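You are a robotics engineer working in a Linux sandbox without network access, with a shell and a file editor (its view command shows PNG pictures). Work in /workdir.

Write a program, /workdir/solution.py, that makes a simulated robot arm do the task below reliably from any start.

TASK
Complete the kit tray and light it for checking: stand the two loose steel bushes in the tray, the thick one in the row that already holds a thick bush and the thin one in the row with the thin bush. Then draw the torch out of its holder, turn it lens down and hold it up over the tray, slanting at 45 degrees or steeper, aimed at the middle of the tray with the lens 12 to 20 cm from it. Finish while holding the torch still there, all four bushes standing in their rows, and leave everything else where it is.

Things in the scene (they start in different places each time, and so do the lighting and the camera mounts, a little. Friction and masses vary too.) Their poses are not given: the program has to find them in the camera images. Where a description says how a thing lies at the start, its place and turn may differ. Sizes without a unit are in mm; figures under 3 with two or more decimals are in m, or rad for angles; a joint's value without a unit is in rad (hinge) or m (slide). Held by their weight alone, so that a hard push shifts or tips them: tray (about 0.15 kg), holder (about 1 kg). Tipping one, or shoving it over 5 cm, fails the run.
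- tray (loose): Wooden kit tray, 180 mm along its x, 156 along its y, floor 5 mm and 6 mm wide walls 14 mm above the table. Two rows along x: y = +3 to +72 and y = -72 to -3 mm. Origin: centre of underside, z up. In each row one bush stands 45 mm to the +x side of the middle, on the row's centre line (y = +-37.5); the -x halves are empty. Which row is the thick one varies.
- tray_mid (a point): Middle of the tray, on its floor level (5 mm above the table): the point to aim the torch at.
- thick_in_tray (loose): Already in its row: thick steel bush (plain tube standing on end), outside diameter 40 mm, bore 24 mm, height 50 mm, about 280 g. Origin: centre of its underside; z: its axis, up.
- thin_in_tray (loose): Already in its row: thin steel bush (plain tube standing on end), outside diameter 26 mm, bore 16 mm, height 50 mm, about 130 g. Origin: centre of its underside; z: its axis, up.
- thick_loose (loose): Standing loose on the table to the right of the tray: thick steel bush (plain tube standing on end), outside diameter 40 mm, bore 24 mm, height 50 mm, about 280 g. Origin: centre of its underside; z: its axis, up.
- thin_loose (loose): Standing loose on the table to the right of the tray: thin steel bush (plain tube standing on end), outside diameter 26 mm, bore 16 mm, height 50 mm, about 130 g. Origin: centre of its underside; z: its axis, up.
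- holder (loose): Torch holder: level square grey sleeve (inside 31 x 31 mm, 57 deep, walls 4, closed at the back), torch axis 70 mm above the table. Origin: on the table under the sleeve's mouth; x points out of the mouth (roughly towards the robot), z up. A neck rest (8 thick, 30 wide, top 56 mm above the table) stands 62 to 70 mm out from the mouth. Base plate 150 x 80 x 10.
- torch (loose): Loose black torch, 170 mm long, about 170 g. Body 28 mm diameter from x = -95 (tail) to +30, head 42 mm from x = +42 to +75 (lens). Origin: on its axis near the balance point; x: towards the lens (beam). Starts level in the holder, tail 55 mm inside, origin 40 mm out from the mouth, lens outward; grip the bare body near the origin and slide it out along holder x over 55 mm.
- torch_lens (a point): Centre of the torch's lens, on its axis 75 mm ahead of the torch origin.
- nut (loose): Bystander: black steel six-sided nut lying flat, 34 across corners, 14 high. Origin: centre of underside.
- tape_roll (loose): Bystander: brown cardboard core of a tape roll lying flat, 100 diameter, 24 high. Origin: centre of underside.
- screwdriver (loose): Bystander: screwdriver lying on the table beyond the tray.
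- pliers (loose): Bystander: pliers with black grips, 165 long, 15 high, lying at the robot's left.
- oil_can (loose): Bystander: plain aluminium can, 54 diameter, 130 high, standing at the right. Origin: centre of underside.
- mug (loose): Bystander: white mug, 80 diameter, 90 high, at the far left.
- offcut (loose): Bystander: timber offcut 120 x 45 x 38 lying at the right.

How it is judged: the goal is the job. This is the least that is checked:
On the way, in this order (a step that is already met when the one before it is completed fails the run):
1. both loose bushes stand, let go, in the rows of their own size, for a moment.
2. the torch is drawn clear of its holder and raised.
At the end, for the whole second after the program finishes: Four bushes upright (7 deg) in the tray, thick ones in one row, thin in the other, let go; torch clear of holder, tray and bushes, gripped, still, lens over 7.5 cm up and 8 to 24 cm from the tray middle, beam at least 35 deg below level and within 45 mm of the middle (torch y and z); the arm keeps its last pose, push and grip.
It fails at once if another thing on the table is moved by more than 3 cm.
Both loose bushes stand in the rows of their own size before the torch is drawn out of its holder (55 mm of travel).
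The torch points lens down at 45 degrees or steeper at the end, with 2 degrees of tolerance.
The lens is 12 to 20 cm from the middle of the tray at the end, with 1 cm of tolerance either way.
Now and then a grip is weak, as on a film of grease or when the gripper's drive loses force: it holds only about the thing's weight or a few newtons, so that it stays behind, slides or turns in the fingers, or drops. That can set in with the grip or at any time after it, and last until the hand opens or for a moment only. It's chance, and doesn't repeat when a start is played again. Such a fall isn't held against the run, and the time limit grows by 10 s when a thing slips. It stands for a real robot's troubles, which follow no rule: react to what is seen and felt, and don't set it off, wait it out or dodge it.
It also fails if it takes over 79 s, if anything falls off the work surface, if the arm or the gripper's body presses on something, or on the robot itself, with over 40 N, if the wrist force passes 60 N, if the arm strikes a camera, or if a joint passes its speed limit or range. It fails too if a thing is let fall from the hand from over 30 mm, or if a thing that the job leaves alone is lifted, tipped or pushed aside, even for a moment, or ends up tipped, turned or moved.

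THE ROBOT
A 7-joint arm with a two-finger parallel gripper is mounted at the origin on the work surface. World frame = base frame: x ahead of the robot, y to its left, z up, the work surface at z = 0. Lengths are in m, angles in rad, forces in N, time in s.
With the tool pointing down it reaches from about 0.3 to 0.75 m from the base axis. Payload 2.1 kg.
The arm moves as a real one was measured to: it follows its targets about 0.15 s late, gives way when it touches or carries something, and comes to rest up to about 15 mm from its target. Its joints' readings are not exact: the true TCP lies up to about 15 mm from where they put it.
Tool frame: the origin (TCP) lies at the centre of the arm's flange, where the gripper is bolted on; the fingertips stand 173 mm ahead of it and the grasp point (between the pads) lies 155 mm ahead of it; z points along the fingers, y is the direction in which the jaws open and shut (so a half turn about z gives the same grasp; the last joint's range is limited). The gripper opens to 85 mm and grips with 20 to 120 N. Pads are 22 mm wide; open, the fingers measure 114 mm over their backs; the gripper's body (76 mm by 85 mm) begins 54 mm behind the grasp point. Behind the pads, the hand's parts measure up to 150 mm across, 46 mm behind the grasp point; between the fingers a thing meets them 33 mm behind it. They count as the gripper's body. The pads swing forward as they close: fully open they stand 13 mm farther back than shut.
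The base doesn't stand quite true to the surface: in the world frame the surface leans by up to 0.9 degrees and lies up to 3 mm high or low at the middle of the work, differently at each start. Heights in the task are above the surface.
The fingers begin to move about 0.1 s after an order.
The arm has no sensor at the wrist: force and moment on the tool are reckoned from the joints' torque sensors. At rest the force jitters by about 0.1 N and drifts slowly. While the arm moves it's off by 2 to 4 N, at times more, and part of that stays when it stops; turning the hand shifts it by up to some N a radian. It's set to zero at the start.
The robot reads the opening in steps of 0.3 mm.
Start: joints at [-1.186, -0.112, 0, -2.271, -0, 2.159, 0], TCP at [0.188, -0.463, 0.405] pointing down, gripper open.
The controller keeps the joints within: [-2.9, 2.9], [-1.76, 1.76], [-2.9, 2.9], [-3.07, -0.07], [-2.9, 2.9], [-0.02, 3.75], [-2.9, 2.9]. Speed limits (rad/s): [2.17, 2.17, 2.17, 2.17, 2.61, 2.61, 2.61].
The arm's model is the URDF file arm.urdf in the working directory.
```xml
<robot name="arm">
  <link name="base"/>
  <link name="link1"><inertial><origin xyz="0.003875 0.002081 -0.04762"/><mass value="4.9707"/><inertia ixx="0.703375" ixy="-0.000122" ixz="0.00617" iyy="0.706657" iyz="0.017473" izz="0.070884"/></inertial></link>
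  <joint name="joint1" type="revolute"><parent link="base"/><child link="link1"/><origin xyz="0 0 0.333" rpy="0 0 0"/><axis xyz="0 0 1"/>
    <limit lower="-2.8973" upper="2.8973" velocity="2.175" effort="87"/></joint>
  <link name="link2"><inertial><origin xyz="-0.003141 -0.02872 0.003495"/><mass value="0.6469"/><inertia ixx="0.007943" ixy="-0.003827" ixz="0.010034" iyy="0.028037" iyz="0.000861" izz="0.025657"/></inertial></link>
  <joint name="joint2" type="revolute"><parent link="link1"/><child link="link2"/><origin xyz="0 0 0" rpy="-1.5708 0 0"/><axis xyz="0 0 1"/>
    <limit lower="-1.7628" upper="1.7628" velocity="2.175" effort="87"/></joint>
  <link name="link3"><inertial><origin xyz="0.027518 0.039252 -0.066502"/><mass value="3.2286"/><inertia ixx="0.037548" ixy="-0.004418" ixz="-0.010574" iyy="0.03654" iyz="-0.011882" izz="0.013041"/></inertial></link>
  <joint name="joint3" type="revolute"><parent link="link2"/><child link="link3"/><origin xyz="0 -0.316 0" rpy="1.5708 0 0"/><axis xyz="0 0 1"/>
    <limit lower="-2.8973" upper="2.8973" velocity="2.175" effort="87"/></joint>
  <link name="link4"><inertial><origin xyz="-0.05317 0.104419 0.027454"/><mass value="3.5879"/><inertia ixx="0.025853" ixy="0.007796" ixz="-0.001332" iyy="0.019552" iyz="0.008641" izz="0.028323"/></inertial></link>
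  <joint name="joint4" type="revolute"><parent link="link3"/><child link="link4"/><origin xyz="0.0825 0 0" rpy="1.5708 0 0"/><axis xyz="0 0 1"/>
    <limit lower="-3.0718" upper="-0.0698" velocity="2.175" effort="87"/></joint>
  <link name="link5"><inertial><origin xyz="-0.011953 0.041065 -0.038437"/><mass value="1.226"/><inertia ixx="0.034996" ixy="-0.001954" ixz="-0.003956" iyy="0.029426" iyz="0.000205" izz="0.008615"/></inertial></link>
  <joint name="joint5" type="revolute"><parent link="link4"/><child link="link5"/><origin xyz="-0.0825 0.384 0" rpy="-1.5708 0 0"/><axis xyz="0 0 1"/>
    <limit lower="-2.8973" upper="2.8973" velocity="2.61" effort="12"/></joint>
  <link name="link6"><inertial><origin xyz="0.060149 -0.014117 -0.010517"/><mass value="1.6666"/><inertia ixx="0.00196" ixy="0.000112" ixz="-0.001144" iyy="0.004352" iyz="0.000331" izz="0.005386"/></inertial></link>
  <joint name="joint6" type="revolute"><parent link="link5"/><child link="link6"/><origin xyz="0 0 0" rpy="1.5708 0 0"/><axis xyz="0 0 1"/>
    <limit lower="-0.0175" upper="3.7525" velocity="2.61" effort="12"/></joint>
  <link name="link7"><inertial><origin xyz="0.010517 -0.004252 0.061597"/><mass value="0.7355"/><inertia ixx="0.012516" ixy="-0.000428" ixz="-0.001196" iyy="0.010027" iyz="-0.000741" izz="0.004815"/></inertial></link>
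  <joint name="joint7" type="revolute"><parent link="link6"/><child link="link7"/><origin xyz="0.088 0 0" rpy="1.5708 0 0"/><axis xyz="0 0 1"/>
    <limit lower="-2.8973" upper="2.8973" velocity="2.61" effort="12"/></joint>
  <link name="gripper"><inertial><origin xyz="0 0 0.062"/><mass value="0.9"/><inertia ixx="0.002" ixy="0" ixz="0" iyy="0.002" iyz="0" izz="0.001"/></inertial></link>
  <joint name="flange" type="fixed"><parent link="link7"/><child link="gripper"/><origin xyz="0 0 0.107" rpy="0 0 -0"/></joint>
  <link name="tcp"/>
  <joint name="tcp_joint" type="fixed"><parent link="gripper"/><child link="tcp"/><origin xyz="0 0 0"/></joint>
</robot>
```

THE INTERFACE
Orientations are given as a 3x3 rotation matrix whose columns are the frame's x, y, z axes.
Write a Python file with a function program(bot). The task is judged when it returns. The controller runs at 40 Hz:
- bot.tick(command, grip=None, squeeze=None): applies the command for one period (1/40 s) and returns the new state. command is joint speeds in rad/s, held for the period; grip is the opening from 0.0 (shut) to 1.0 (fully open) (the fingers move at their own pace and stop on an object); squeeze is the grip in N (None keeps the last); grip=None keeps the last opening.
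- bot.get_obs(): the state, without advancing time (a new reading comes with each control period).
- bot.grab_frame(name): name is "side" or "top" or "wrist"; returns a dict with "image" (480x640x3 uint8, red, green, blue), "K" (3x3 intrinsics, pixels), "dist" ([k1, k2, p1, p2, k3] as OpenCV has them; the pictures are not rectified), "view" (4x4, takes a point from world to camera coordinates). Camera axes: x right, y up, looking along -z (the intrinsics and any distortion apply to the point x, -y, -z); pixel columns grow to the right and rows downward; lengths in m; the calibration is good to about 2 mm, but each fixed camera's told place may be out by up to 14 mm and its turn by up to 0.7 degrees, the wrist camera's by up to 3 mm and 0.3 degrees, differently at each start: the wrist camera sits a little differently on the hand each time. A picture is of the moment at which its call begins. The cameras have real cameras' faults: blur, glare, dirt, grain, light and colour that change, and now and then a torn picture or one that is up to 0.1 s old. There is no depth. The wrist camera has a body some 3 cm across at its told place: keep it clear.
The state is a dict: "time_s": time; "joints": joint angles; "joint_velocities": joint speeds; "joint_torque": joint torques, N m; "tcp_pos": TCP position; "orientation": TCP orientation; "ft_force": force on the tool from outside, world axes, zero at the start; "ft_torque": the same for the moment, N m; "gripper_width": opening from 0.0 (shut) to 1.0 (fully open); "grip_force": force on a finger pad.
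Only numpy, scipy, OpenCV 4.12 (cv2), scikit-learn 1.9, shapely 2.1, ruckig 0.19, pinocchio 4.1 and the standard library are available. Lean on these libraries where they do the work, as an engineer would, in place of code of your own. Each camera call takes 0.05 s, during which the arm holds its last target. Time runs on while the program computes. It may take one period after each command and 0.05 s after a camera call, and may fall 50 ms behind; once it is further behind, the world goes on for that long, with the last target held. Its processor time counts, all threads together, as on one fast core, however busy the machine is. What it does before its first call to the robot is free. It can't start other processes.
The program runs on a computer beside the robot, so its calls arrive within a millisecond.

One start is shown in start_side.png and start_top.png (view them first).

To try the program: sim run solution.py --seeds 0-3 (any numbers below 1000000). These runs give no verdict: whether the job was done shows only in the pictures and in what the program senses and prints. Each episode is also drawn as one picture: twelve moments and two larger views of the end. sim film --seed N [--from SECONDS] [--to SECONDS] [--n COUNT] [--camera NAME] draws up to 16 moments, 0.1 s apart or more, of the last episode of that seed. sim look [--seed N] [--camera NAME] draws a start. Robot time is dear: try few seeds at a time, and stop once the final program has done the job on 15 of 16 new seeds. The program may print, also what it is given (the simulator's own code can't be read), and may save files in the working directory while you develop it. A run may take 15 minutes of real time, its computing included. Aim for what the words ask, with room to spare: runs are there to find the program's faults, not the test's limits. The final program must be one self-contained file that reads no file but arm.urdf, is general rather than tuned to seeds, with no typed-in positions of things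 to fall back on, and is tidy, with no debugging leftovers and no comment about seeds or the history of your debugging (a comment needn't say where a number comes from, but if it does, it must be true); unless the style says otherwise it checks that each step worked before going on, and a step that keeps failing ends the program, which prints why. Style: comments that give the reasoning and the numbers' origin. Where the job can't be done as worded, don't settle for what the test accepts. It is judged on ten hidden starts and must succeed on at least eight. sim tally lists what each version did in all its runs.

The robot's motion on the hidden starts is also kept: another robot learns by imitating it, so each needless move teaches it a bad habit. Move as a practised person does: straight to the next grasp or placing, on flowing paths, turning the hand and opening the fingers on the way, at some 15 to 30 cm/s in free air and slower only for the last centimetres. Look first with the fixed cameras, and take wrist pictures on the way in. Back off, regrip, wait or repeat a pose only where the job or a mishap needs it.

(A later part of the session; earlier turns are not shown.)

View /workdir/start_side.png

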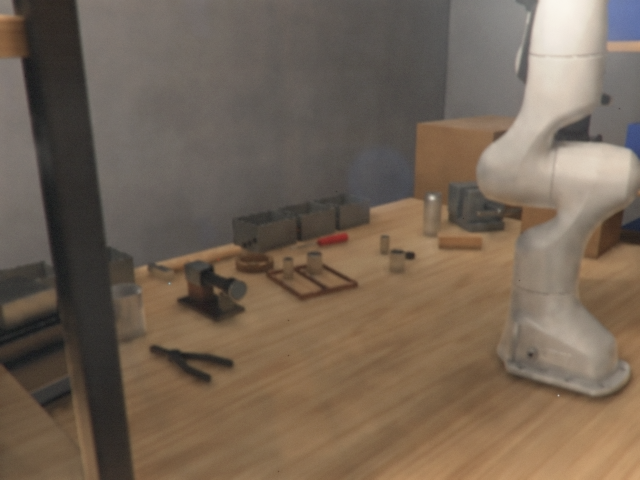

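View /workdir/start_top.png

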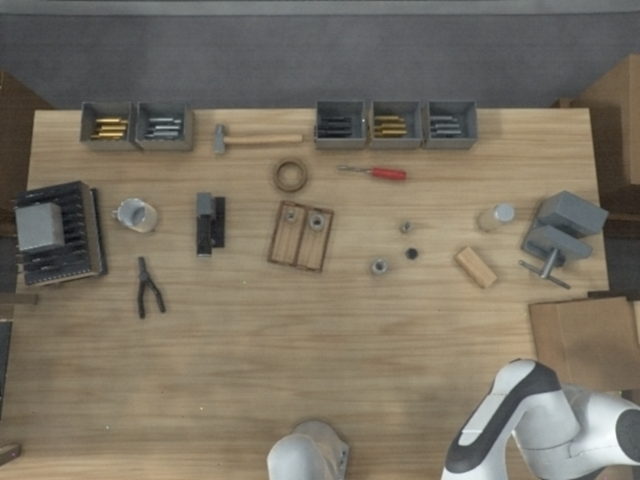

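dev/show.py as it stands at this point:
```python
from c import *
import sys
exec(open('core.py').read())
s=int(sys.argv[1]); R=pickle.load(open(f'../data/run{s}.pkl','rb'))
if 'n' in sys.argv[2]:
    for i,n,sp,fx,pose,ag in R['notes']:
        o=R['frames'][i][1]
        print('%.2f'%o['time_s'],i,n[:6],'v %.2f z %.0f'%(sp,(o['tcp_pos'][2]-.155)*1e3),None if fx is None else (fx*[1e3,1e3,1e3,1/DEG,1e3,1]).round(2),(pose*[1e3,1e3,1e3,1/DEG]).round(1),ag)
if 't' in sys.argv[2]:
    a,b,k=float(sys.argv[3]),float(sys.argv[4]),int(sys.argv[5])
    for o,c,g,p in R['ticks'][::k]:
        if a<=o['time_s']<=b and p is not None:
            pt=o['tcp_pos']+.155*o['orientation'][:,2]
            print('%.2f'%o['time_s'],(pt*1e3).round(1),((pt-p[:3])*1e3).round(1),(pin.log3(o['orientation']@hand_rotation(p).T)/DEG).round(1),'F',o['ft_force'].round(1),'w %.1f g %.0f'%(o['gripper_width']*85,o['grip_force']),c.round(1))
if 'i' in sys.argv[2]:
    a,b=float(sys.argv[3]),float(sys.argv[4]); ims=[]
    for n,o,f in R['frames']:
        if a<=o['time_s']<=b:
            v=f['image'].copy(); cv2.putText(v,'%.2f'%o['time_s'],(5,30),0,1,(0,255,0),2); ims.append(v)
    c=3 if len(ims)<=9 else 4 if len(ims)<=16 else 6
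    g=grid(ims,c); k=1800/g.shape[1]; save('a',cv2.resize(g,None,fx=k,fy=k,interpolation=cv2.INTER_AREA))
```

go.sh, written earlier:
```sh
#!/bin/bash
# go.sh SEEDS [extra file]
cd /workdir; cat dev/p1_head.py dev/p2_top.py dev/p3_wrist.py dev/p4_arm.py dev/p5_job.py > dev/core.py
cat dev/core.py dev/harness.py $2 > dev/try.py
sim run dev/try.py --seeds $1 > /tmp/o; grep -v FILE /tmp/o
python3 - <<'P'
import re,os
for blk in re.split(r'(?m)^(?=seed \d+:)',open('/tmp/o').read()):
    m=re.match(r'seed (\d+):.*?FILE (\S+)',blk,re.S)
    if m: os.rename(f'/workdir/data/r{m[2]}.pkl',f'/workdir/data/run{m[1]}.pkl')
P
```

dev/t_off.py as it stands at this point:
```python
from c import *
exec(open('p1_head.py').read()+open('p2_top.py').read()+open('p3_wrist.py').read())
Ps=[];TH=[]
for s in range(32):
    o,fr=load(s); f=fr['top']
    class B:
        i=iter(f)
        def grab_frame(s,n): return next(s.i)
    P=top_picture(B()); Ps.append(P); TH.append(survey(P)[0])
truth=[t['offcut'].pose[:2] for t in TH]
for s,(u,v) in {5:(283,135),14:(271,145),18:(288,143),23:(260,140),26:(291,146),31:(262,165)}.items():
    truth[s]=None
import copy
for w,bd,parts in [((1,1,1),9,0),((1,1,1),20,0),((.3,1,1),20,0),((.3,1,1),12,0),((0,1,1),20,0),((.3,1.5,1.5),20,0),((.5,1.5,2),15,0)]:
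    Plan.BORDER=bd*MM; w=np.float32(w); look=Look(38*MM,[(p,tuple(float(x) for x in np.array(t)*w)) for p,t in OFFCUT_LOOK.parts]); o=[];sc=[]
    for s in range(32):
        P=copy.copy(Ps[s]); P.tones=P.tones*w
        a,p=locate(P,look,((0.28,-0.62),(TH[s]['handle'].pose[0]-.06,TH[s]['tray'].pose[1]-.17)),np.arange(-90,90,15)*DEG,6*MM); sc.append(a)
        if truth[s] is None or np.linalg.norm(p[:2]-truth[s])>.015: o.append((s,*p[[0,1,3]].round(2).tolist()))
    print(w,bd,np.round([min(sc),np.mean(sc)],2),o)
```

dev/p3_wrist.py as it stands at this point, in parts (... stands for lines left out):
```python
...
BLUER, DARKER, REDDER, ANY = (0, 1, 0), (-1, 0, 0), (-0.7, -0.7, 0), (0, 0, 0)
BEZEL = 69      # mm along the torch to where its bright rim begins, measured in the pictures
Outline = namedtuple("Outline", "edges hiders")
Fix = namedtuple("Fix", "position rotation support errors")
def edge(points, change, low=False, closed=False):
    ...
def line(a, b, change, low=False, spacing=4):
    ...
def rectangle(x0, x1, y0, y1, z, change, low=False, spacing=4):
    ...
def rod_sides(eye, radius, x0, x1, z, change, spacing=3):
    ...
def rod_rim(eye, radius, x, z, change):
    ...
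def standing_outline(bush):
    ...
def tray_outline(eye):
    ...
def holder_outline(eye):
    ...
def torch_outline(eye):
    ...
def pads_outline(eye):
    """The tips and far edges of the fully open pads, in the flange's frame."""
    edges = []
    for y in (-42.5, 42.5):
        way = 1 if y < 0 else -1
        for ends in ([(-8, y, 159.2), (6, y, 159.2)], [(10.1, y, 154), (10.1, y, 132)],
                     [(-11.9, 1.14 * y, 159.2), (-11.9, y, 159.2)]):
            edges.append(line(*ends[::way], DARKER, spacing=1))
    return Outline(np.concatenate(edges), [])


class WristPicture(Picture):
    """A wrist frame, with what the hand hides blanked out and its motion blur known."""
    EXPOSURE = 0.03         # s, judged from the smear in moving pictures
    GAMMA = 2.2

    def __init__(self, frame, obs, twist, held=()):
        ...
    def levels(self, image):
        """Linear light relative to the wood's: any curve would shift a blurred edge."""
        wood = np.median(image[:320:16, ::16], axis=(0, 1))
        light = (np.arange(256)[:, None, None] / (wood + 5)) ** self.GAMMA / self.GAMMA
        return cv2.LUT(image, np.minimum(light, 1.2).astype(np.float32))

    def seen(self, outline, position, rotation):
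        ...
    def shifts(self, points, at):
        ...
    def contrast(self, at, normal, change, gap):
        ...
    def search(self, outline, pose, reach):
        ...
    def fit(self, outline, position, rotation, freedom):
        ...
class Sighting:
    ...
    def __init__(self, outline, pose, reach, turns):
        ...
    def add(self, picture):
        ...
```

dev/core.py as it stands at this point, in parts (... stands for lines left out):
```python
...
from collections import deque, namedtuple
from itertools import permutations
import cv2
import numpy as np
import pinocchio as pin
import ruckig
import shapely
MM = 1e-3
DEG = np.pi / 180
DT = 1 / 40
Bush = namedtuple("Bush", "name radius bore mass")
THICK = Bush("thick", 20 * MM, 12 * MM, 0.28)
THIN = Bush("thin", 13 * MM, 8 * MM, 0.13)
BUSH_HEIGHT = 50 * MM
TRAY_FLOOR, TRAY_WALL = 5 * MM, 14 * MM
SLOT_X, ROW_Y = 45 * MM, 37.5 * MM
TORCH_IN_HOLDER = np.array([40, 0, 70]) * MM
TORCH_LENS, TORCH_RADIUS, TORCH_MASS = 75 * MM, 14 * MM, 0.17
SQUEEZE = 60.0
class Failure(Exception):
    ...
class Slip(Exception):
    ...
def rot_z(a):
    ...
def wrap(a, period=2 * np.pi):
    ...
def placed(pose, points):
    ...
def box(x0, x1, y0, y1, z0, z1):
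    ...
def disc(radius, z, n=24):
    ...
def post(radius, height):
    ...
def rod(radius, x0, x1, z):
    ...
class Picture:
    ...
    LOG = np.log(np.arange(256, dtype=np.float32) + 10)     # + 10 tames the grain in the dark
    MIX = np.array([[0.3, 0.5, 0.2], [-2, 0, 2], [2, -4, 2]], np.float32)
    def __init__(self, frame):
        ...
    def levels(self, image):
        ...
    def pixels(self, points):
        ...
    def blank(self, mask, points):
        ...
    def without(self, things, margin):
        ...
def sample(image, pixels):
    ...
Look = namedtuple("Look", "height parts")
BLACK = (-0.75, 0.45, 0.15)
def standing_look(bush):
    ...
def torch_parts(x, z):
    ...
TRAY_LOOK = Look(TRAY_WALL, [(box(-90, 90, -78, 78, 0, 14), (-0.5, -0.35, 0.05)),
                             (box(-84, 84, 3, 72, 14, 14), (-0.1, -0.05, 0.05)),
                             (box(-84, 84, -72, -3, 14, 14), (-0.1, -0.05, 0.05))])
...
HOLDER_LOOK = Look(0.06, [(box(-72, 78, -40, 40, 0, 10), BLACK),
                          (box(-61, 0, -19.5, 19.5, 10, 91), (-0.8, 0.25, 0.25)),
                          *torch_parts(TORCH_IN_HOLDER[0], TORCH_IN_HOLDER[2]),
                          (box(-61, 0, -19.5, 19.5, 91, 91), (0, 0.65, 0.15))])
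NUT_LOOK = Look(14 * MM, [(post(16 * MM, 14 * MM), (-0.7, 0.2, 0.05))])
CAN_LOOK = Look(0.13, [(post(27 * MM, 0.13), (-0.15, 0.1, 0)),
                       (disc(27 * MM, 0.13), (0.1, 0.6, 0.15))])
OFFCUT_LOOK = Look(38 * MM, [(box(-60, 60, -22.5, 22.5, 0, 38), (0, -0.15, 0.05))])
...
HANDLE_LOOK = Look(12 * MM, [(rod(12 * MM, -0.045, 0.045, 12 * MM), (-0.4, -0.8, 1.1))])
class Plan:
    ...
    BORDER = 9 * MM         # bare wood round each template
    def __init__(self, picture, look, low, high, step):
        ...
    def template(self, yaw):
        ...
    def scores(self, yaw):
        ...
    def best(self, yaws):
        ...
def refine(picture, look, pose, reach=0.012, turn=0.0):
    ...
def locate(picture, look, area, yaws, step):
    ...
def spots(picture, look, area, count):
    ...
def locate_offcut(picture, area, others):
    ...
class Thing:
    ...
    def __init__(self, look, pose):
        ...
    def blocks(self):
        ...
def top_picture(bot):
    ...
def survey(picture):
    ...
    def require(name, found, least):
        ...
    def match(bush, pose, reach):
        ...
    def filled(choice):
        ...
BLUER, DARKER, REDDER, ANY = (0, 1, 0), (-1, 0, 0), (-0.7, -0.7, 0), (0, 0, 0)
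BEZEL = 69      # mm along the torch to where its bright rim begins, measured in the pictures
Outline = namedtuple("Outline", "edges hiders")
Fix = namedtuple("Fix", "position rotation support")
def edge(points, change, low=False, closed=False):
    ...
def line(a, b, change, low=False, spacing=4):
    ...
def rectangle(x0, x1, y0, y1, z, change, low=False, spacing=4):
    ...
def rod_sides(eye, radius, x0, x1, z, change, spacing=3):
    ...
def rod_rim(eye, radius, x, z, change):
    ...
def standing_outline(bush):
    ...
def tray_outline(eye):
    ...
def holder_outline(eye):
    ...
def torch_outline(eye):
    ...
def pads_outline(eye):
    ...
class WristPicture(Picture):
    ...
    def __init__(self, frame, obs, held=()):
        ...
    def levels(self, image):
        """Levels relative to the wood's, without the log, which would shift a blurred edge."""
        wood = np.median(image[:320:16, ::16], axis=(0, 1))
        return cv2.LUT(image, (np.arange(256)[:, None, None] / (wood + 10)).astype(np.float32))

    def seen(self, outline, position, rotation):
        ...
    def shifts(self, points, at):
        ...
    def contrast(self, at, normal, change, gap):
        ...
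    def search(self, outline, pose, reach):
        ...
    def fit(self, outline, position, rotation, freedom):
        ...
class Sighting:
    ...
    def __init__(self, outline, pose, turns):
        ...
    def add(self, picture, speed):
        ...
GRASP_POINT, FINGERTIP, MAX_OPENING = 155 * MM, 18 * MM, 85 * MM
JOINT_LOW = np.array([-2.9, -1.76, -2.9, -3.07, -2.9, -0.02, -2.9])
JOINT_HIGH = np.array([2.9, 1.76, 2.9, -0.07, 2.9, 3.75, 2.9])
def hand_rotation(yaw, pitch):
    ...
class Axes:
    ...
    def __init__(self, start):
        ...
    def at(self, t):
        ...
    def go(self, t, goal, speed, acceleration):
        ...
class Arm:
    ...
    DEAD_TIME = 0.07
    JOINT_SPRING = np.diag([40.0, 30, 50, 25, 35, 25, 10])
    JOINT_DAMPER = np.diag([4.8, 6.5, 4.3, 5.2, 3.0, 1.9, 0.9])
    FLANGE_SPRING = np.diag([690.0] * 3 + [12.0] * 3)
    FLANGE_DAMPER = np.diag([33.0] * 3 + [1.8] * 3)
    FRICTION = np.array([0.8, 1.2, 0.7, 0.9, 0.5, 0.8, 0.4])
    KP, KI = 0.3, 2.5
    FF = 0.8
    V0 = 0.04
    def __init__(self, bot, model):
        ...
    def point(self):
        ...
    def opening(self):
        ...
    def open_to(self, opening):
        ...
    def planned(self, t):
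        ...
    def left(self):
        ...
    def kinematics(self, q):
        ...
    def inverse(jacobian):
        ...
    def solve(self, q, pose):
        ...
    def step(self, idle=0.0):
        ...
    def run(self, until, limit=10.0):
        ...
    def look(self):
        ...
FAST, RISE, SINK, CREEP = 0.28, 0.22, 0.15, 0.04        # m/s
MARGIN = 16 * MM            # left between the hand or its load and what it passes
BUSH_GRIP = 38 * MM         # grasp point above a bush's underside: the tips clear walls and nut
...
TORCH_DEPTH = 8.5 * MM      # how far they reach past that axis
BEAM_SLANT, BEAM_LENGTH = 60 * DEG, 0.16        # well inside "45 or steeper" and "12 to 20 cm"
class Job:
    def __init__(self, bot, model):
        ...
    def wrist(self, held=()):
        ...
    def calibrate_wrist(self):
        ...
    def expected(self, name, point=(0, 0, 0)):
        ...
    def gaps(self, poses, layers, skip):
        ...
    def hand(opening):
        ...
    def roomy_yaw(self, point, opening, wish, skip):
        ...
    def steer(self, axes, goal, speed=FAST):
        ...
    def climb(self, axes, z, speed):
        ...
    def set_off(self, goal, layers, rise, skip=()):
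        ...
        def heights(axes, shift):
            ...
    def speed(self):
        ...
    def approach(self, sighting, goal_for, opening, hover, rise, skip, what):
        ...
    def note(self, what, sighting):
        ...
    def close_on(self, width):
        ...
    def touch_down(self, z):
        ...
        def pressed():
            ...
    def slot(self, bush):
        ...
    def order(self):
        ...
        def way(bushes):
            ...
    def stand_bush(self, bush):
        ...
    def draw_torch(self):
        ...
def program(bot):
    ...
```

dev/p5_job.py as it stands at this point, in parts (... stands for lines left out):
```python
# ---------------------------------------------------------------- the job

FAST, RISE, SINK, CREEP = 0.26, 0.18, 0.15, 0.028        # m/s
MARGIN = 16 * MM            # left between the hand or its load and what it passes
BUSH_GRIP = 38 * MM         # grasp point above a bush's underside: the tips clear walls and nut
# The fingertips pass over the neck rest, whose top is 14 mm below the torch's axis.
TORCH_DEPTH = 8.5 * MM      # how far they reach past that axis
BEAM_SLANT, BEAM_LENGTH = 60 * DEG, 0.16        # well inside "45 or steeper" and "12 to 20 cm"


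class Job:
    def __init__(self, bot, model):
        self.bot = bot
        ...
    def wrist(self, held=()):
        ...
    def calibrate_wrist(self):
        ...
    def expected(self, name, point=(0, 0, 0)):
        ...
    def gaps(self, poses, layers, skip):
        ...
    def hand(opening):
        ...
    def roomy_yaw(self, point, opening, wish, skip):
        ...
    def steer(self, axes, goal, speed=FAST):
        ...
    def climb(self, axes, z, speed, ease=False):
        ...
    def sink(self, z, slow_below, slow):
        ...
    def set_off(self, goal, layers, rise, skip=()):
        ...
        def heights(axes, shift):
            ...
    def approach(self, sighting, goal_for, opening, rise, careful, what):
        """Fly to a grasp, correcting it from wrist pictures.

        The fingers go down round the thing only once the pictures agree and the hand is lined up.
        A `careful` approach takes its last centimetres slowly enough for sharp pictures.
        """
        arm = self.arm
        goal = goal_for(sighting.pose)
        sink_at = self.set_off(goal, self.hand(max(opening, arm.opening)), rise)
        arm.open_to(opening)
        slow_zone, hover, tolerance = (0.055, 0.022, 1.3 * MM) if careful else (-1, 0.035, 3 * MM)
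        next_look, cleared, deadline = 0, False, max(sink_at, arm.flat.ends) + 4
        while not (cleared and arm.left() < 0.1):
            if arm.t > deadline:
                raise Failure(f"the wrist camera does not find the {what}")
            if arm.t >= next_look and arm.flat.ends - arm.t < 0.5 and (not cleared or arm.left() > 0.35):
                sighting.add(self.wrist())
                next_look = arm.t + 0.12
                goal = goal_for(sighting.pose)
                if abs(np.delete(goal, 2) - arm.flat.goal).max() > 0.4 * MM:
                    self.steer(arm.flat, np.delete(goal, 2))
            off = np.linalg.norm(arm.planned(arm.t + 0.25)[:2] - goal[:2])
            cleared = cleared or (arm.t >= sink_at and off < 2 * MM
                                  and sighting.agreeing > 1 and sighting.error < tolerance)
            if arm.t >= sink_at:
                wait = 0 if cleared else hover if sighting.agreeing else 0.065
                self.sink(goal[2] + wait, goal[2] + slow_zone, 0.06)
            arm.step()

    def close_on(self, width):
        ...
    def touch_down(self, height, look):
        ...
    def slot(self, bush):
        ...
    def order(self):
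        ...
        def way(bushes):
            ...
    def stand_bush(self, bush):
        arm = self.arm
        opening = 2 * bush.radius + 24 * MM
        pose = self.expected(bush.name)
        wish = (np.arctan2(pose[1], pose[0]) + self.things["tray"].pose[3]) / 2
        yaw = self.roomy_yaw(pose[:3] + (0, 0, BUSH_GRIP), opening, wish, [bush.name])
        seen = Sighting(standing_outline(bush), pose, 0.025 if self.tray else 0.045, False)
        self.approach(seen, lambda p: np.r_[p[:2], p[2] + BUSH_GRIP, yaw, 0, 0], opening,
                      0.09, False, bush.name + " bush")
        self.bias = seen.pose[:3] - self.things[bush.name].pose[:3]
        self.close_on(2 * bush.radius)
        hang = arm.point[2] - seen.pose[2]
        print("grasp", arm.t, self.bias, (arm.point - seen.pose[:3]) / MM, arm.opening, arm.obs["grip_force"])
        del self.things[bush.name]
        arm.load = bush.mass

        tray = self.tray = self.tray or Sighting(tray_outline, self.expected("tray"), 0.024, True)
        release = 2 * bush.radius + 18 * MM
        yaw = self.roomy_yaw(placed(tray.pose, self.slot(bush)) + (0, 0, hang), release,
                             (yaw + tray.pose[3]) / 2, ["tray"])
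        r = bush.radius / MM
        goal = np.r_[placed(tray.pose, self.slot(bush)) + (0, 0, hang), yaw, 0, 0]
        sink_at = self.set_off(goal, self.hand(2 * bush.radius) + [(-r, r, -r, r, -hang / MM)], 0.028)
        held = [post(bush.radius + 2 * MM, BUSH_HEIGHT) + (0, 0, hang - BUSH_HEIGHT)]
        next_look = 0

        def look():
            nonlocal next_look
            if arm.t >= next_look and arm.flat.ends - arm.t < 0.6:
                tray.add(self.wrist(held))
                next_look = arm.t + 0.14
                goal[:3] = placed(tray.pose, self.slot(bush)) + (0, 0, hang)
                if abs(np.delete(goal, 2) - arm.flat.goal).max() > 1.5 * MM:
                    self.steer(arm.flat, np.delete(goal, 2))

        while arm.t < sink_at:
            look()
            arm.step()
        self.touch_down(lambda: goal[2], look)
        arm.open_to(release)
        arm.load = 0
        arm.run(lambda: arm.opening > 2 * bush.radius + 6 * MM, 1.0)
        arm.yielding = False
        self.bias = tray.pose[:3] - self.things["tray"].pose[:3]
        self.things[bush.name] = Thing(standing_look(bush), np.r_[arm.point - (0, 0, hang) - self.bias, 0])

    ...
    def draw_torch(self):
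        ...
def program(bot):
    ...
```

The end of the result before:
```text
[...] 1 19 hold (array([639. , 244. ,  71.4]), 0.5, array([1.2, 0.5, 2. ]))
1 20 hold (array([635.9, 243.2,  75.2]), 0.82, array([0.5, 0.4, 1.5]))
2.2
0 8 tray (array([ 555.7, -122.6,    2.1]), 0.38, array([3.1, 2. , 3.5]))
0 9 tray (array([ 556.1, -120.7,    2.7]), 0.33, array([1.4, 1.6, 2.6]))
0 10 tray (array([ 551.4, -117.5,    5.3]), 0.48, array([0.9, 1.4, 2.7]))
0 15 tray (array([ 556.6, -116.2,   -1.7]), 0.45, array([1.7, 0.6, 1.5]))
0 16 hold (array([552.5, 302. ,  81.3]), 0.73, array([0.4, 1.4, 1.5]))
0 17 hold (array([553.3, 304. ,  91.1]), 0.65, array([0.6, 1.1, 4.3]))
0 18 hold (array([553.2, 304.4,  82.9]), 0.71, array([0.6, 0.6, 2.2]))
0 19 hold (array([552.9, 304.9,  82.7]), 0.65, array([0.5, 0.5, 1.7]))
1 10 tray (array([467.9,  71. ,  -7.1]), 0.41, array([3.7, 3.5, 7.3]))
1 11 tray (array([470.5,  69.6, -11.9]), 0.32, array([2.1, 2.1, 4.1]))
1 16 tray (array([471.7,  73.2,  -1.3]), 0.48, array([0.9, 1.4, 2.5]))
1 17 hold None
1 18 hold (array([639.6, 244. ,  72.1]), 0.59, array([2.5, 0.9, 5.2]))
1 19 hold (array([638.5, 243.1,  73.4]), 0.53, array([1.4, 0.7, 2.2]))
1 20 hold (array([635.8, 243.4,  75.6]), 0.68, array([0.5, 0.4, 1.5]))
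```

```bash
cd /workdir/dev; python3 - <<'E'
s=open('p3_wrist.py').read()
s=s.replace("    GAMMA = 2.2\n","").replace('''"""Linear light relative to the wood's: any curve would shift a blurred edge."""''','''"""Levels relative to the wood's, without the log, which would shift a blurred edge."""''').replace('''        light = (np.arange(256)[:, None, None] / (wood + 5)) ** self.GAMMA / self.GAMMA
        return cv2.LUT(image, np.minimum(light, 1.2).astype(np.float32))''','''        return cv2.LUT(image, (np.arange(256)[:, None, None] / (wood + 5)).astype(np.float32))''')
open('p3_wrist.py','w').write(s)
E
./go.sh 0-5 dev/x_touch.py; for s in 0 1 2 3 4 5; do python3 show.py $s n|cut -c1-100; echo; cp ../data/run$s.pkl ../data/touch$s.pkl; done
```

```text
seed 0: ran (10.41 s, 0.61 s of it while the program computed)
  peaks (forces smoothed over 0.04 s; joint_speed as a share of its limit): {'wrist_N': 4.89, 'joint_speed': 0.34}
  printed:
    pose [0.5531 0.3055 0.0824 2.8803] 0.0008607824968210564
    TOUCH axis z 83.3844927873422 vision 82.40846119415274
seed 1: ran (10.92 s, 0.72 s of it while the program computed)
  peaks (forces smoothed over 0.04 s; joint_speed as a share of its limit): {'wrist_N': 3.88, 'joint_speed': 0.38}
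  printed:
    pose [0.6355 0.2439 0.0767 3.3802] 0.000715480890083231
    TOUCH axis z 77.23337563196628 vision 76.65631119943775
seed 2: ran (10.58 s, 0.61 s of it while the program computed)
  peaks (forces smoothed over 0.04 s; joint_speed as a share of its limit): {'wrist_N': 4.98, 'joint_speed': 0.35}
  printed:
    pose [0.4964 0.369  0.0809 2.905 ] 0.0007880104706065594
    TOUCH axis z 81.24890886684379 vision 80.87023968264276
seed 3: ran (10.77 s, 0.62 s of it while the program computed)
  peaks (forces smoothed over 0.04 s; joint_speed as a share of its limit): {'wrist_N': 4.73, 'joint_speed': 0.36}
  printed:
    pose [0.5283 0.4264 0.0771 3.0496] 0.0007915011278787567
    TOUCH axis z 78.44931932133123 vision 77.09669178650886
seed 4: ran (10.57 s, 0.69 s of it while the program computed)
  peaks (forces smoothed over 0.04 s; joint_speed as a share of its limit): {'wrist_N': 4.19, 'joint_speed': 0.35}
  printed:
    pose [0.5969 0.3161 0.0787 3.1584] 0.0009278448823524412
    TOUCH axis z 80.31261531005265 vision 78.70257301842373
seed 5: ran (10.2 s, 0.65 s of it while the program computed)
  peaks (forces smoothed over 0.04 s; joint_speed as a share of its limit): {'wrist_N': 4.83, 'joint_speed': 0.33}
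  printed:
    pose [0.5426 0.2505 0.0795 3.4869] 0.0008530730564810452
    TOUCH axis z 80.69144006373358 vision 79.54740929963965
seed 0 drawn, picture: /workdir/pics/film_42_0.png
seed 1 drawn, picture: /workdir/pics/film_42_1.png
seed 2 drawn, picture: /workdir/pics/film_42_2.png
seed 3 drawn, picture: /workdir/pics/film_42_3.png
seed 4 drawn, picture: /workdir/pics/film_42_4.png
seed 5 drawn, picture: /workdir/pics/film_42_5.png
6 run
4.18 4 holder v 0.30 z 212 [554.63 305.51  74.96 164.2    9.38   0.8 ] [554.6 305.5  75.  164.2] 1
4.41 5 holder v 0.21 z 177 [553.54 303.72  80.76 164.77   4.27   0.83] [553.6 303.9  80.3 164.7] 2
4.56 6 holder v 0.13 z 155 [553.72 305.32  80.87 164.24   3.08   0.78] [553.7 304.9  80.7 164.4] 3
4.71 7 holder v 0.05 z 143 [553.56 305.71  82.29 164.47   1.76   0.71] [553.6 305.5  82.  164.4] 4
4.86 8 holder v 0.07 z 135 [553.36 305.86  81.82 164.59   2.03   0.7 ] [553.5 305.7  81.9 164.5] 5
5.01 9 holder v 0.06 z 125 [552.87 305.34  82.51 165.28   1.91   0.75] [553.3 305.6  82.1 164.7] 6
5.16 10 holder v 0.06 z 116 [552.48 305.34  83.23 165.8    1.72   0.68] [553.1 305.5  82.4 165. ] 7
5.76 11 holder v 0.00 z 92 [552.53 306.11  79.71 164.9    1.59   0.67] [552.9 305.7  81.7 165. ] 8
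6.53 12 holder v 0.00 z 118 [552.56 305.36  83.02 165.83   0.97   0.71] [552.7 305.5  82.4 165.4] 9
7.31 13 holder v 0.00 z 143 [553.02 305.    83.11 165.7    1.17   0.72] [552.8 305.4  82.6 165.5] 10

4.25 4 holder v 0.30 z 212 [638.46 242.43  71.88 194.06  12.48   0.86] [638.5 242.4  71.9 194.1] 1
4.62 5 holder v 0.14 z 155 [636.82 244.84  76.95 193.02   3.3    0.79] [636.9 244.8  76.9 193. ] 2
4.97 6 holder v 0.11 z 130 [635.72 244.36  76.91 193.76   2.51   0.78] [636.1 244.5  76.9 193.5] 3
5.12 7 holder v 0.07 z 120 [635.76 242.91  76.84 194.09   1.99   0.67] [635.9 243.6  76.9 193.9] 4
5.28 8 holder v 0.05 z 111 [635.66 243.33  76.94 194.17   1.76   0.66] [635.8 243.5  76.9 194. ] 5
5.42 9 holder v 0.02 z 109 [635.46 244.15  76.62 193.48   1.35   0.71] [635.6 243.8  76.8 193.7] 6
5.58 10 holder v 0.04 z 107 [635.23 244.19  76.78 193.49   1.6    0.73] [635.5 243.9  76.8 193.7] 7
5.72 11 holder v 0.06 z 99 [635.27 244.08  75.22 193.59   2.35   0.75] [635.5 243.9  76.7 193.7] 8
6.25 12 holder v 0.00 z 87 [634.96 244.13  75.23 193.73   1.4    0.73] [635.4 244.   76.3 193.7] 9
7.03 13 holder v 0.00 z 112 [635.36 244.11  76.89 193.5    0.97   0.67] [635.4 244.   76.6 193.6] 10
7.80 14 holder v 0.00 z 138 [635.9  243.89  76.84 193.49   1.14   0.66] [635.5 244.   76.6 193.6] 11

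4.33 4 holder v 0.29 z 204 [497.78 368.73  77.21 165.54   8.53   0.83] [497.8 368.7  77.2 165.5] 1
4.51 5 holder v 0.23 z 177 [496.98 367.23  80.22 165.84   4.47   0.8 ] [497.1 367.4  79.8 165.8] 2
4.66 6 holder v 0.13 z 156 [496.82 367.8   80.24 166.02   3.14   0.79] [496.9 367.7  80.1 166. ] 3
4.81 7 holder v 0.05 z 145 [496.92 369.4   81.03 165.72   1.81   0.64] [496.9 369.   80.8 165.8] 4
4.96 8 holder v 0.06 z 137 [496.4  368.51  81.23 166.75   1.91   0.66] [496.7 368.8  81.  166.2] 5
5.11 9 holder v 0.06 z 128 [496.26 368.52  80.91 166.83   1.94   0.65] [496.6 368.7  81.  166.3] 6
5.26 10 holder v 0.06 z 118 [496.04 368.73  81.07 166.95   1.84   0.6 ] [496.5 368.7  81.  166.5] 7
5.41 11 holder v 0.06 z 109 [496.39 369.84  80.38 166.25   1.81   0.6 ] [496.4 369.   80.9 166.4] 8
5.91 12 holder v 0.00 z 91 [489.92 369.28  74.07 166.34   1.64   0.66] [495.  369.   79.4 166.4] 9
6.68 13 holder v 0.00 z 116 [495.9  368.59  81.22 166.93   1.11   0.61] [495.4 368.9  80.1 166.6] 10
7.46 14 holder v 0.00 z 142 [496.42 368.41  81.39 166.81   1.23   0.68] [495.6 368.7  80.4 166.7] 11

4.53 4 holder v 0.30 z 209 [529.15 425.32  76.59 172.2    6.38   0.8 ] [529.1 425.3  76.6 172.2] 1
4.67 5 holder v 0.25 z 185 [529.33 424.58  73.44 173.73   7.8    0.77] [529.2 425.1  75.5 172.7] 2
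4.83 6 holder v 0.19 z 162 [528.86 424.71  76.87 174.17   4.06   0.81] [529.  424.8  76.5 173.8] 3
4.97 7 holder v 0.08 z 146 [528.65 425.15  77.27 174.86   2.16   0.71] [528.7 425.1  77.1 174.7] 4
5.12 8 holder v 0.05 z 137 [528.49 426.77  77.18 174.14   1.74   0.73] [528.6 426.1  77.2 174.3] 5
5.28 9 holder v 0.06 z 129 [528.28 426.13  77.28 175.12   1.78   0.75] [528.5 426.1  77.2 174.6] 6
5.42 10 holder v 0.06 z 119 [528.15 426.15  77.05 175.21   1.75   0.7 ] [528.4 426.1  77.2 174.8] 7
5.58 11 holder v 0.06 z 110 [528.06 427.52  76.84 174.51   1.8    0.66] [528.3 426.4  77.1 174.7] 8
6.15 12 holder v 0.00 z 87 [527.57 425.41  69.09 174.54   1.35   0.83] [528.1 426.1  74.5 174.7] 9
6.92 13 holder v 0.00 z 113 [527.88 426.23  77.43 175.27   0.91   0.68] [528.  426.2  76.  175. ] 10
7.70 14 holder v 0.00 z 138 [528.46 426.04  77.55 175.21   1.1    0.71] [528.1 426.1  76.4 175. ] 11

4.32 4 holder v 0.30 z 213 [587.74 314.76  75.39 179.63  11.22   0.8 ] [587.7 314.8  75.4 179.6] 1
4.49 5 holder v 0.24 z 185 [598.25 314.25  80.65 179.33   6.47   0.71] [596.6 314.3  79.8 179.4] 2
4.64 6 holder v 0.17 z 161 [597.91 315.09  79.38 180.97   4.18   0.7 ] [597.6 314.9  79.5 180.6] 3
4.79 7 holder v 0.08 z 146 [598.31 316.11  78.93 181.22   2.72   0.62] [598.1 315.8  79.1 181.1] 4
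4.94 8 holder v 0.07 z 138 [598.01 316.64  78.97 180.6    2.02   0.68] [598.  316.3  79.  180.8] 5
5.09 9 holder v 0.07 z 128 [597.48 316.09  79.43 181.24   2.04   0.64] [597.8 316.2  79.2 180.9] 6
5.24 10 holder v 0.06 z 119 [597.11 316.18  79.52 181.23   1.82   0.67] [597.6 316.2  79.3 181. ] 7
5.39 11 holder v 0.05 z 110 [590.81 314.99  73.79 180.31   2.6    0.55] [596.9 316.1  78.7 181. ] 8
5.94 12 holder v 0.00 z 88 [590.36 315.3   74.78 180.41   1.55   0.63] [594.7 315.8  77.4 180.8] 9
6.72 13 holder v 0.00 z 114 [596.93 316.28  79.82 181.28   0.98   0.65] [596.  316.1  78.8 181.1] 10
7.49 14 holder v 0.00 z 140 [597.57 316.21  79.63 181.42   1.19   0.65] [596.4 316.1  79.  181.1] 11

3.98 4 holder v 0.30 z 211 [535.2  246.18  74.83 199.65  11.11   0.73] [535.2 246.2  74.8 199.6] 1
4.17 5 holder v 0.22 z 181 [544.33 249.9   79.25 199.46   5.06   0.71] [543.5 249.6  78.9 199.5] 2
4.33 6 holder v 0.16 z 158 [543.48 250.05  79.66 199.68   3.54   0.68] [543.5 249.9  79.4 199.6] 3
4.47 7 holder v 0.08 z 143 [543.46 250.87  79.68 199.83   2.29   0.7 ] [543.5 250.6  79.6 199.8] 4
4.62 8 holder v 0.07 z 134 [543.35 250.74  79.46 199.89   1.92   0.72] [543.4 250.7  79.5 199.8] 5
4.78 9 holder v 0.06 z 125 [542.86 250.6   79.69 199.74   1.79   0.7 ] [543.2 250.6  79.6 199.8] 6
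4.92 10 holder v 0.06 z 115 [542.64 250.63  79.82 199.77   1.7    0.68] [543.  250.6  79.7 199.8] 7
5.08 11 holder v 0.06 z 107 [537.09 248.7   77.78 199.69   2.85   0.6 ] [542.6 250.5  79.5 199.8] 8
5.55 12 holder v 0.00 z 89 [536.73 248.7   76.14 199.34   1.74   0.66] [541.3 250.1  78.8 199.7] 9
6.33 13 holder v 0.00 z 115 [542.59 250.65  80.12 199.77   0.92   0.68] [542.1 250.4  79.6 199.7] 10
7.10 14 holder v 0.00 z 141 [543.06 250.64  79.92 199.96   1.18   0.65] [542.3 250.5  79.7 199.8] 11
```

```bash
cd /workdir/dev; python3 - <<'E'
s=open('p5_job.py').read()
s=s.replace("(0.055, 0.022, 1.3 * MM)","(0.05, 0.03, 1.6 * MM)").replace("goal[2] + slow_zone, 0.06)","goal[2] + slow_zone, 0.075)").replace("TORCH_DEPTH = 8.5","TORCH_DEPTH = 7.5")
s=s.replace("next_look, cleared, deadline = 0, False, max(sink_at, arm.flat.ends) + 4","next_look, cleared, deadline = arm.flat.ends - 0.5, False, max(sink_at, arm.flat.ends) + 4")
s=s.replace("if arm.t >= next_look and arm.flat.ends - arm.t < 0.5 and (not cleared or arm.left() > 0.35):","if arm.t >= next_look and (not cleared or arm.point[2] > goal[2] + 0.032):")
s=s.replace("if arm.t >= next_look and arm.flat.ends - arm.t < 0.6:","if arm.t >= next_look:")
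s=s.replace("        del self.things[bush.name]\n","        del self.things[bush.name]\n        self.wrist()\n")
open('p5_job.py','w').write(s)
E
./go.sh 2-9
```

```text
seed 2: ran (21.87 s, 0.74 s of it while the program computed)
  peaks (forces smoothed over 0.04 s; joint_speed as a share of its limit): {'wrist_N': 6.77, 'joint_speed': 0.52}
  printed:
    grasp 2.7249999999999956 [-0.0032 -0.0139 -0.008 ] [ 0.7021 -0.0908 37.8096] 0.03842915690866511 60.34894611686468
    touch 4.599999999999998 8.072972559801771 0.4343134257074315 [-2.5 -1.6 -2.1 -3.5 -0.8 -1.3 -1.3 -1.5 -0.5 -0.8]
    grasp 7.800000000000038 [-0.0069 -0.0166 -0.0096] [-0.3558  0.067  38.4032] 0.02496252927400468 58.7782409414649
    touch 11.075000000000077 -10.402441240693914 -0.21803205063737252 [-0.2 -0.2 -0.1 -0.2 -0.  -0.1 -0.   0.   0.1  0.1  0.   0.1]
    grasp 15.425000000000136 [-0.1409 -0.0267 10.6878] 0.02561943793911007 61.63699150085449
    end 19.67499999999996 [-17.7824   4.8453 -59.327 ] [-0.2602  0.2623 -0.0019 -2.6071 -0.0001  3.6908  0.003 ]
seed 3: ran (20.81 s, 0.68 s of it while the program computed)
  peaks (forces smoothed over 0.04 s; joint_speed as a share of its limit): {'wrist_N': 28.73, 'joint_speed': 0.5}
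  printed:
    grasp 3.0749999999999944 [ 0.0059 -0.0014 -0.007 ] [ 0.0036 -0.094  38.6722] 0.038100702576112415 61.264506492298096
    touch 5.975000000000011 0.37420006538176065 0.2647341677641961 [-4.7 -5.1 -5.2 -2.8 -4.1 -2.9 -1.2 -2.7 -2.5 -3.8 -3.4 -3.6]
    grasp 8.900000000000048 [ 0.0101 -0.0005 -0.0059] [-0.4049 -0.5579 37.2575] 0.023977166276346606 58.80720980465412
    touch 10.750000000000066 -1.5118794080969389 0.3791098446043204 [-2.3 -1.8 -1.4 -2.6 -2.8 -3.9 -3.2 -3.7 -2.3 -1.8 -2.1 24.4]
    grasp 14.700000000000117 [ 0.1402  0.073  10.3561] 0.02561943793911007 61.68979525566101
    end 18.675000000000008 [-12.8889   0.2379 -46.3885] [-0.0122  0.3703  0.0001 -2.4498 -0.0004  3.6941  0.0029]
seed 4: ran (21.13 s, 0.68 s of it while the program computed)
  peaks (forces smoothed over 0.04 s; joint_speed as a share of its limit): {'wrist_N': 23.47, 'joint_speed': 0.54}
  printed:
    grasp 2.874999999999995 [ 0.0185 -0.0167  0.0009] [ 0.3911  0.3419 37.4929] 0.0387576112412178 60.35608531907201
    touch 5.275000000000005 1.0229170101533693 0.30083241317022846 [-3.  -3.9 -2.2 -3.3 -2.8 -0.8 -0.8 -1.7 -2.5 -2.7 -2.9 40.8]
    grasp 8.925000000000049 [ 0.0187 -0.0201 -0.0033] [-0.0913 -0.6023 37.8969] 0.02496252927400468 58.78656595945358
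    touch 12.200000000000083 -5.467982834966696 0.21753676243415931 [ 0.3  0.8  0.1 -0.6 -0.3 -1.1  0.2  1.2  0.6  0.8  0.4  9.5]
    grasp 15.375000000000123 [ 1.158   0.2328 11.0265] 0.02561943793911007 61.540889739990234
    end 18.999999999999986 [ -6.0834  -0.2709 -25.9415] [ 0.1193  0.4163 -0.0015 -2.3233 -0.0006  3.6918  0.0044]
seed 5: ran (21.26 s, 0.63 s of it while the program computed)
  peaks (forces smoothed over 0.04 s; joint_speed as a share of its limit): {'wrist_N': 15.65, 'joint_speed': 0.62}
  printed:
    grasp 2.624999999999996 [ 0.0124 -0.0223 -0.0132] [ 0.2103  0.322  39.2478] 0.0387576112412178 60.3701389208436
    touch 5.6000000000000085 -8.317688124550513 0.07497132409285001 [-1.6 -1.7 -1.6 -0.3 -1.  -1.8 -2.4 -1.2 -1.4 -1.5 -0.4 26.2]
    grasp 9.050000000000054 [ 0.0211 -0.0121 -0.0138] [-0.5948  0.3921 38.1907] 0.023977166276346606 58.850088100880384
    touch 11.925000000000086 -11.818435273788507 -0.2105602435669489 [-1.4 -1.7 -1.2 -1.  -0.5 -0.6  0.4  0.2  0.5  0.5  0.2  0.2]
    grasp 15.550000000000132 [ 0.3637 -0.024  10.9663] 0.02561943793911007 61.64366126060486
    end 19.174999999999986 [-17.2533   1.4654 -57.6984] [-0.0524  0.2684 -0.0013 -2.5966 -0.0003  3.6937  0.0076]
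seed 6: ran (20.32 s, 0.65 s of it while the program computed)
  peaks (forces smoothed over 0.04 s; joint_speed as a share of its limit): {'wrist_N': 6.94, 'joint_speed': 0.64}
  printed:
    grasp 2.399999999999997 [ 0.005  -0.0058  0.0053] [ 0.0362  0.3381 39.0591] 0.03842915690866511 60.470899902284145
    touch 5.475000000000008 1.409365146893729 0.5212898646889945 [-0.2 -3.5 -2.1 -3.4 -1.6 -1.7 -2.7 -3.1 -1.9 -2.1 -0.7  2.9]
    grasp 9.00000000000005 [ 0.0089 -0.0076 -0.0009] [-0.1677 -0.1724 37.8806] 0.024305620608899296 58.73791214078665
    touch 11.175000000000072 4.232776670698525 0.4863187576044812 [-1.3 -0.7 -2.  -0.2 -0.1 -0.2  1.5  0.7 -0.3 -0.5 -0.8 -0.7]
    grasp 14.600000000000117 [-0.032  -0.1871 10.7771] 0.02561943793911007 61.47603392601013
    end 18.225000000000026 [-18.0949   0.1891 -58.2128] [ 0.0244  0.2317 -0.0024 -2.6357 -0.0009  3.6936  0.004 ]
seed 7: ran (21.04 s, 0.77 s of it while the program computed)
  peaks (forces smoothed over 0.04 s; joint_speed as a share of its limit): {'wrist_N': 8.83, 'joint_speed': 0.56}
  printed:
    grasp 2.599999999999996 [ 0.0046 -0.012  -0.0061] [ 0.0628  0.3233 37.9493] 0.023977166276346606 58.9223442832008
    touch 5.325000000000006 1.158265533790656 0.4751270592076535 [-0.1 -1.  -0.  -0.9 -1.1 -0.9 -0.9 -0.6 -0.7  1.8  2.9 29.4]
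    grasp 8.400000000000047 [ 0.0094 -0.0092  0.0018] [ 0.1671 -0.5042 38.8411] 0.03842915690866511 60.364232920110226
    touch 10.900000000000073 4.205980280289998 0.6271670001671854 [-1.7 -3.4 -2.2 -2.9 -3.3 -2.6 -2.8 -1.8 -1.2 -1.1 -2.1 14. ]
    grasp 14.950000000000127 [ 0.1429  0.5276 10.1021] 0.02561943793911007 61.7156445980072
    end 18.825000000000003 [-31.2504   2.9096 -84.7415] [-0.0575  0.1877 -0.0017 -2.7857 -0.0007  3.6889  0.0056]
seed 8: ran (21.03 s, 0.58 s of it while the program computed)
  peaks (forces smoothed over 0.04 s; joint_speed as a share of its limit): {'wrist_N': 25.28, 'joint_speed': 0.54}
  printed:
    grasp 2.674999999999996 [ 0.0035 -0.0057  0.0035] [ 0.4887 -0.0251 38.4439] 0.03842915690866511 60.36926597356796
    touch 5.1250000000000036 -1.9470450858351667 0.29378964623480996 [ 0.6 -1.9 -2.3 -2.2 -1.2  0.  -1.9 -2.7 -2.2 -1.5 -1.5 -1. ]
    grasp 8.250000000000043 [ 0.0098 -0.0036 -0.0033] [-0.1559 -0.0775 38.6209] 0.02463407494145199 58.723206259310246
    touch 11.300000000000075 -11.711459061795146 -0.20478020810799435 [1.3 0.8 0.8 0.6 0.4 0.5 1.  0.7 0.8 1.  0.7 0.8]
    grasp 15.100000000000126 [-0.0643 -0.0375 10.7036] 0.02561943793911007 61.386494636535645
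    end 18.99999999999999 [-15.8703   2.6043 -55.0242] [-0.1586  0.2608  0.0011 -2.5957  0.0008  3.6939  0.0047]
seed 9: ran (20.56 s, 0.73 s of it while the program computed)
  peaks (forces smoothed over 0.04 s; joint_speed as a share of its limit): {'wrist_N': 17.47, 'joint_speed': 0.53}
  printed:
    grasp 2.624999999999996 [-0.0041 -0.0188 -0.0035] [-0.2848  0.1596 38.0948] 0.02496252927400468 58.74940171837807
    touch 5.450000000000009 -10.095723344858309 0.21571194956244621 [-2.4 -1.4 -0.5 -1.5 -0.4 -1.8 -2.4 -2.5 -2.4 -3.3 -3.4  6.3]
    grasp 8.550000000000049 [-0.0016 -0.0159 -0.0035] [ 0.221  -0.0079 38.832 ] 0.03842915690866511 60.69455914199352
    touch 10.27500000000007 -8.645858419092315 0.15345314966513968 [-1.7 -2.5 -3.  -3.1 -3.4 -3.3 -2.9 -3.9 -4.2 -4.2 -4.6 39.4]
    grasp 14.225000000000122 [ 0.1846  0.2533 10.4883] 0.02561943793911007 61.622071266174316
    end 18.37500000000003 [-14.3808   1.5279 -50.1266] [-0.0996  0.2831 -0.0014 -2.5524 -0.0004  3.6936  0.0036]
seed 2 drawn, picture: /workdir/pics/film_50_2.png
seed 3 drawn, picture: /workdir/pics/film_50_3.png
seed 4 drawn, picture: /workdir/pics/film_50_4.png
seed 5 drawn, picture: /workdir/pics/film_50_5.png
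seed 6 drawn, picture: /workdir/pics/film_50_6.png
seed 7 drawn, picture: /workdir/pics/film_50_7.png
seed 8 drawn, picture: /workdir/pics/film_50_8.png
seed 9 drawn, picture: /workdir/pics/film_50_9.png
8 run
```

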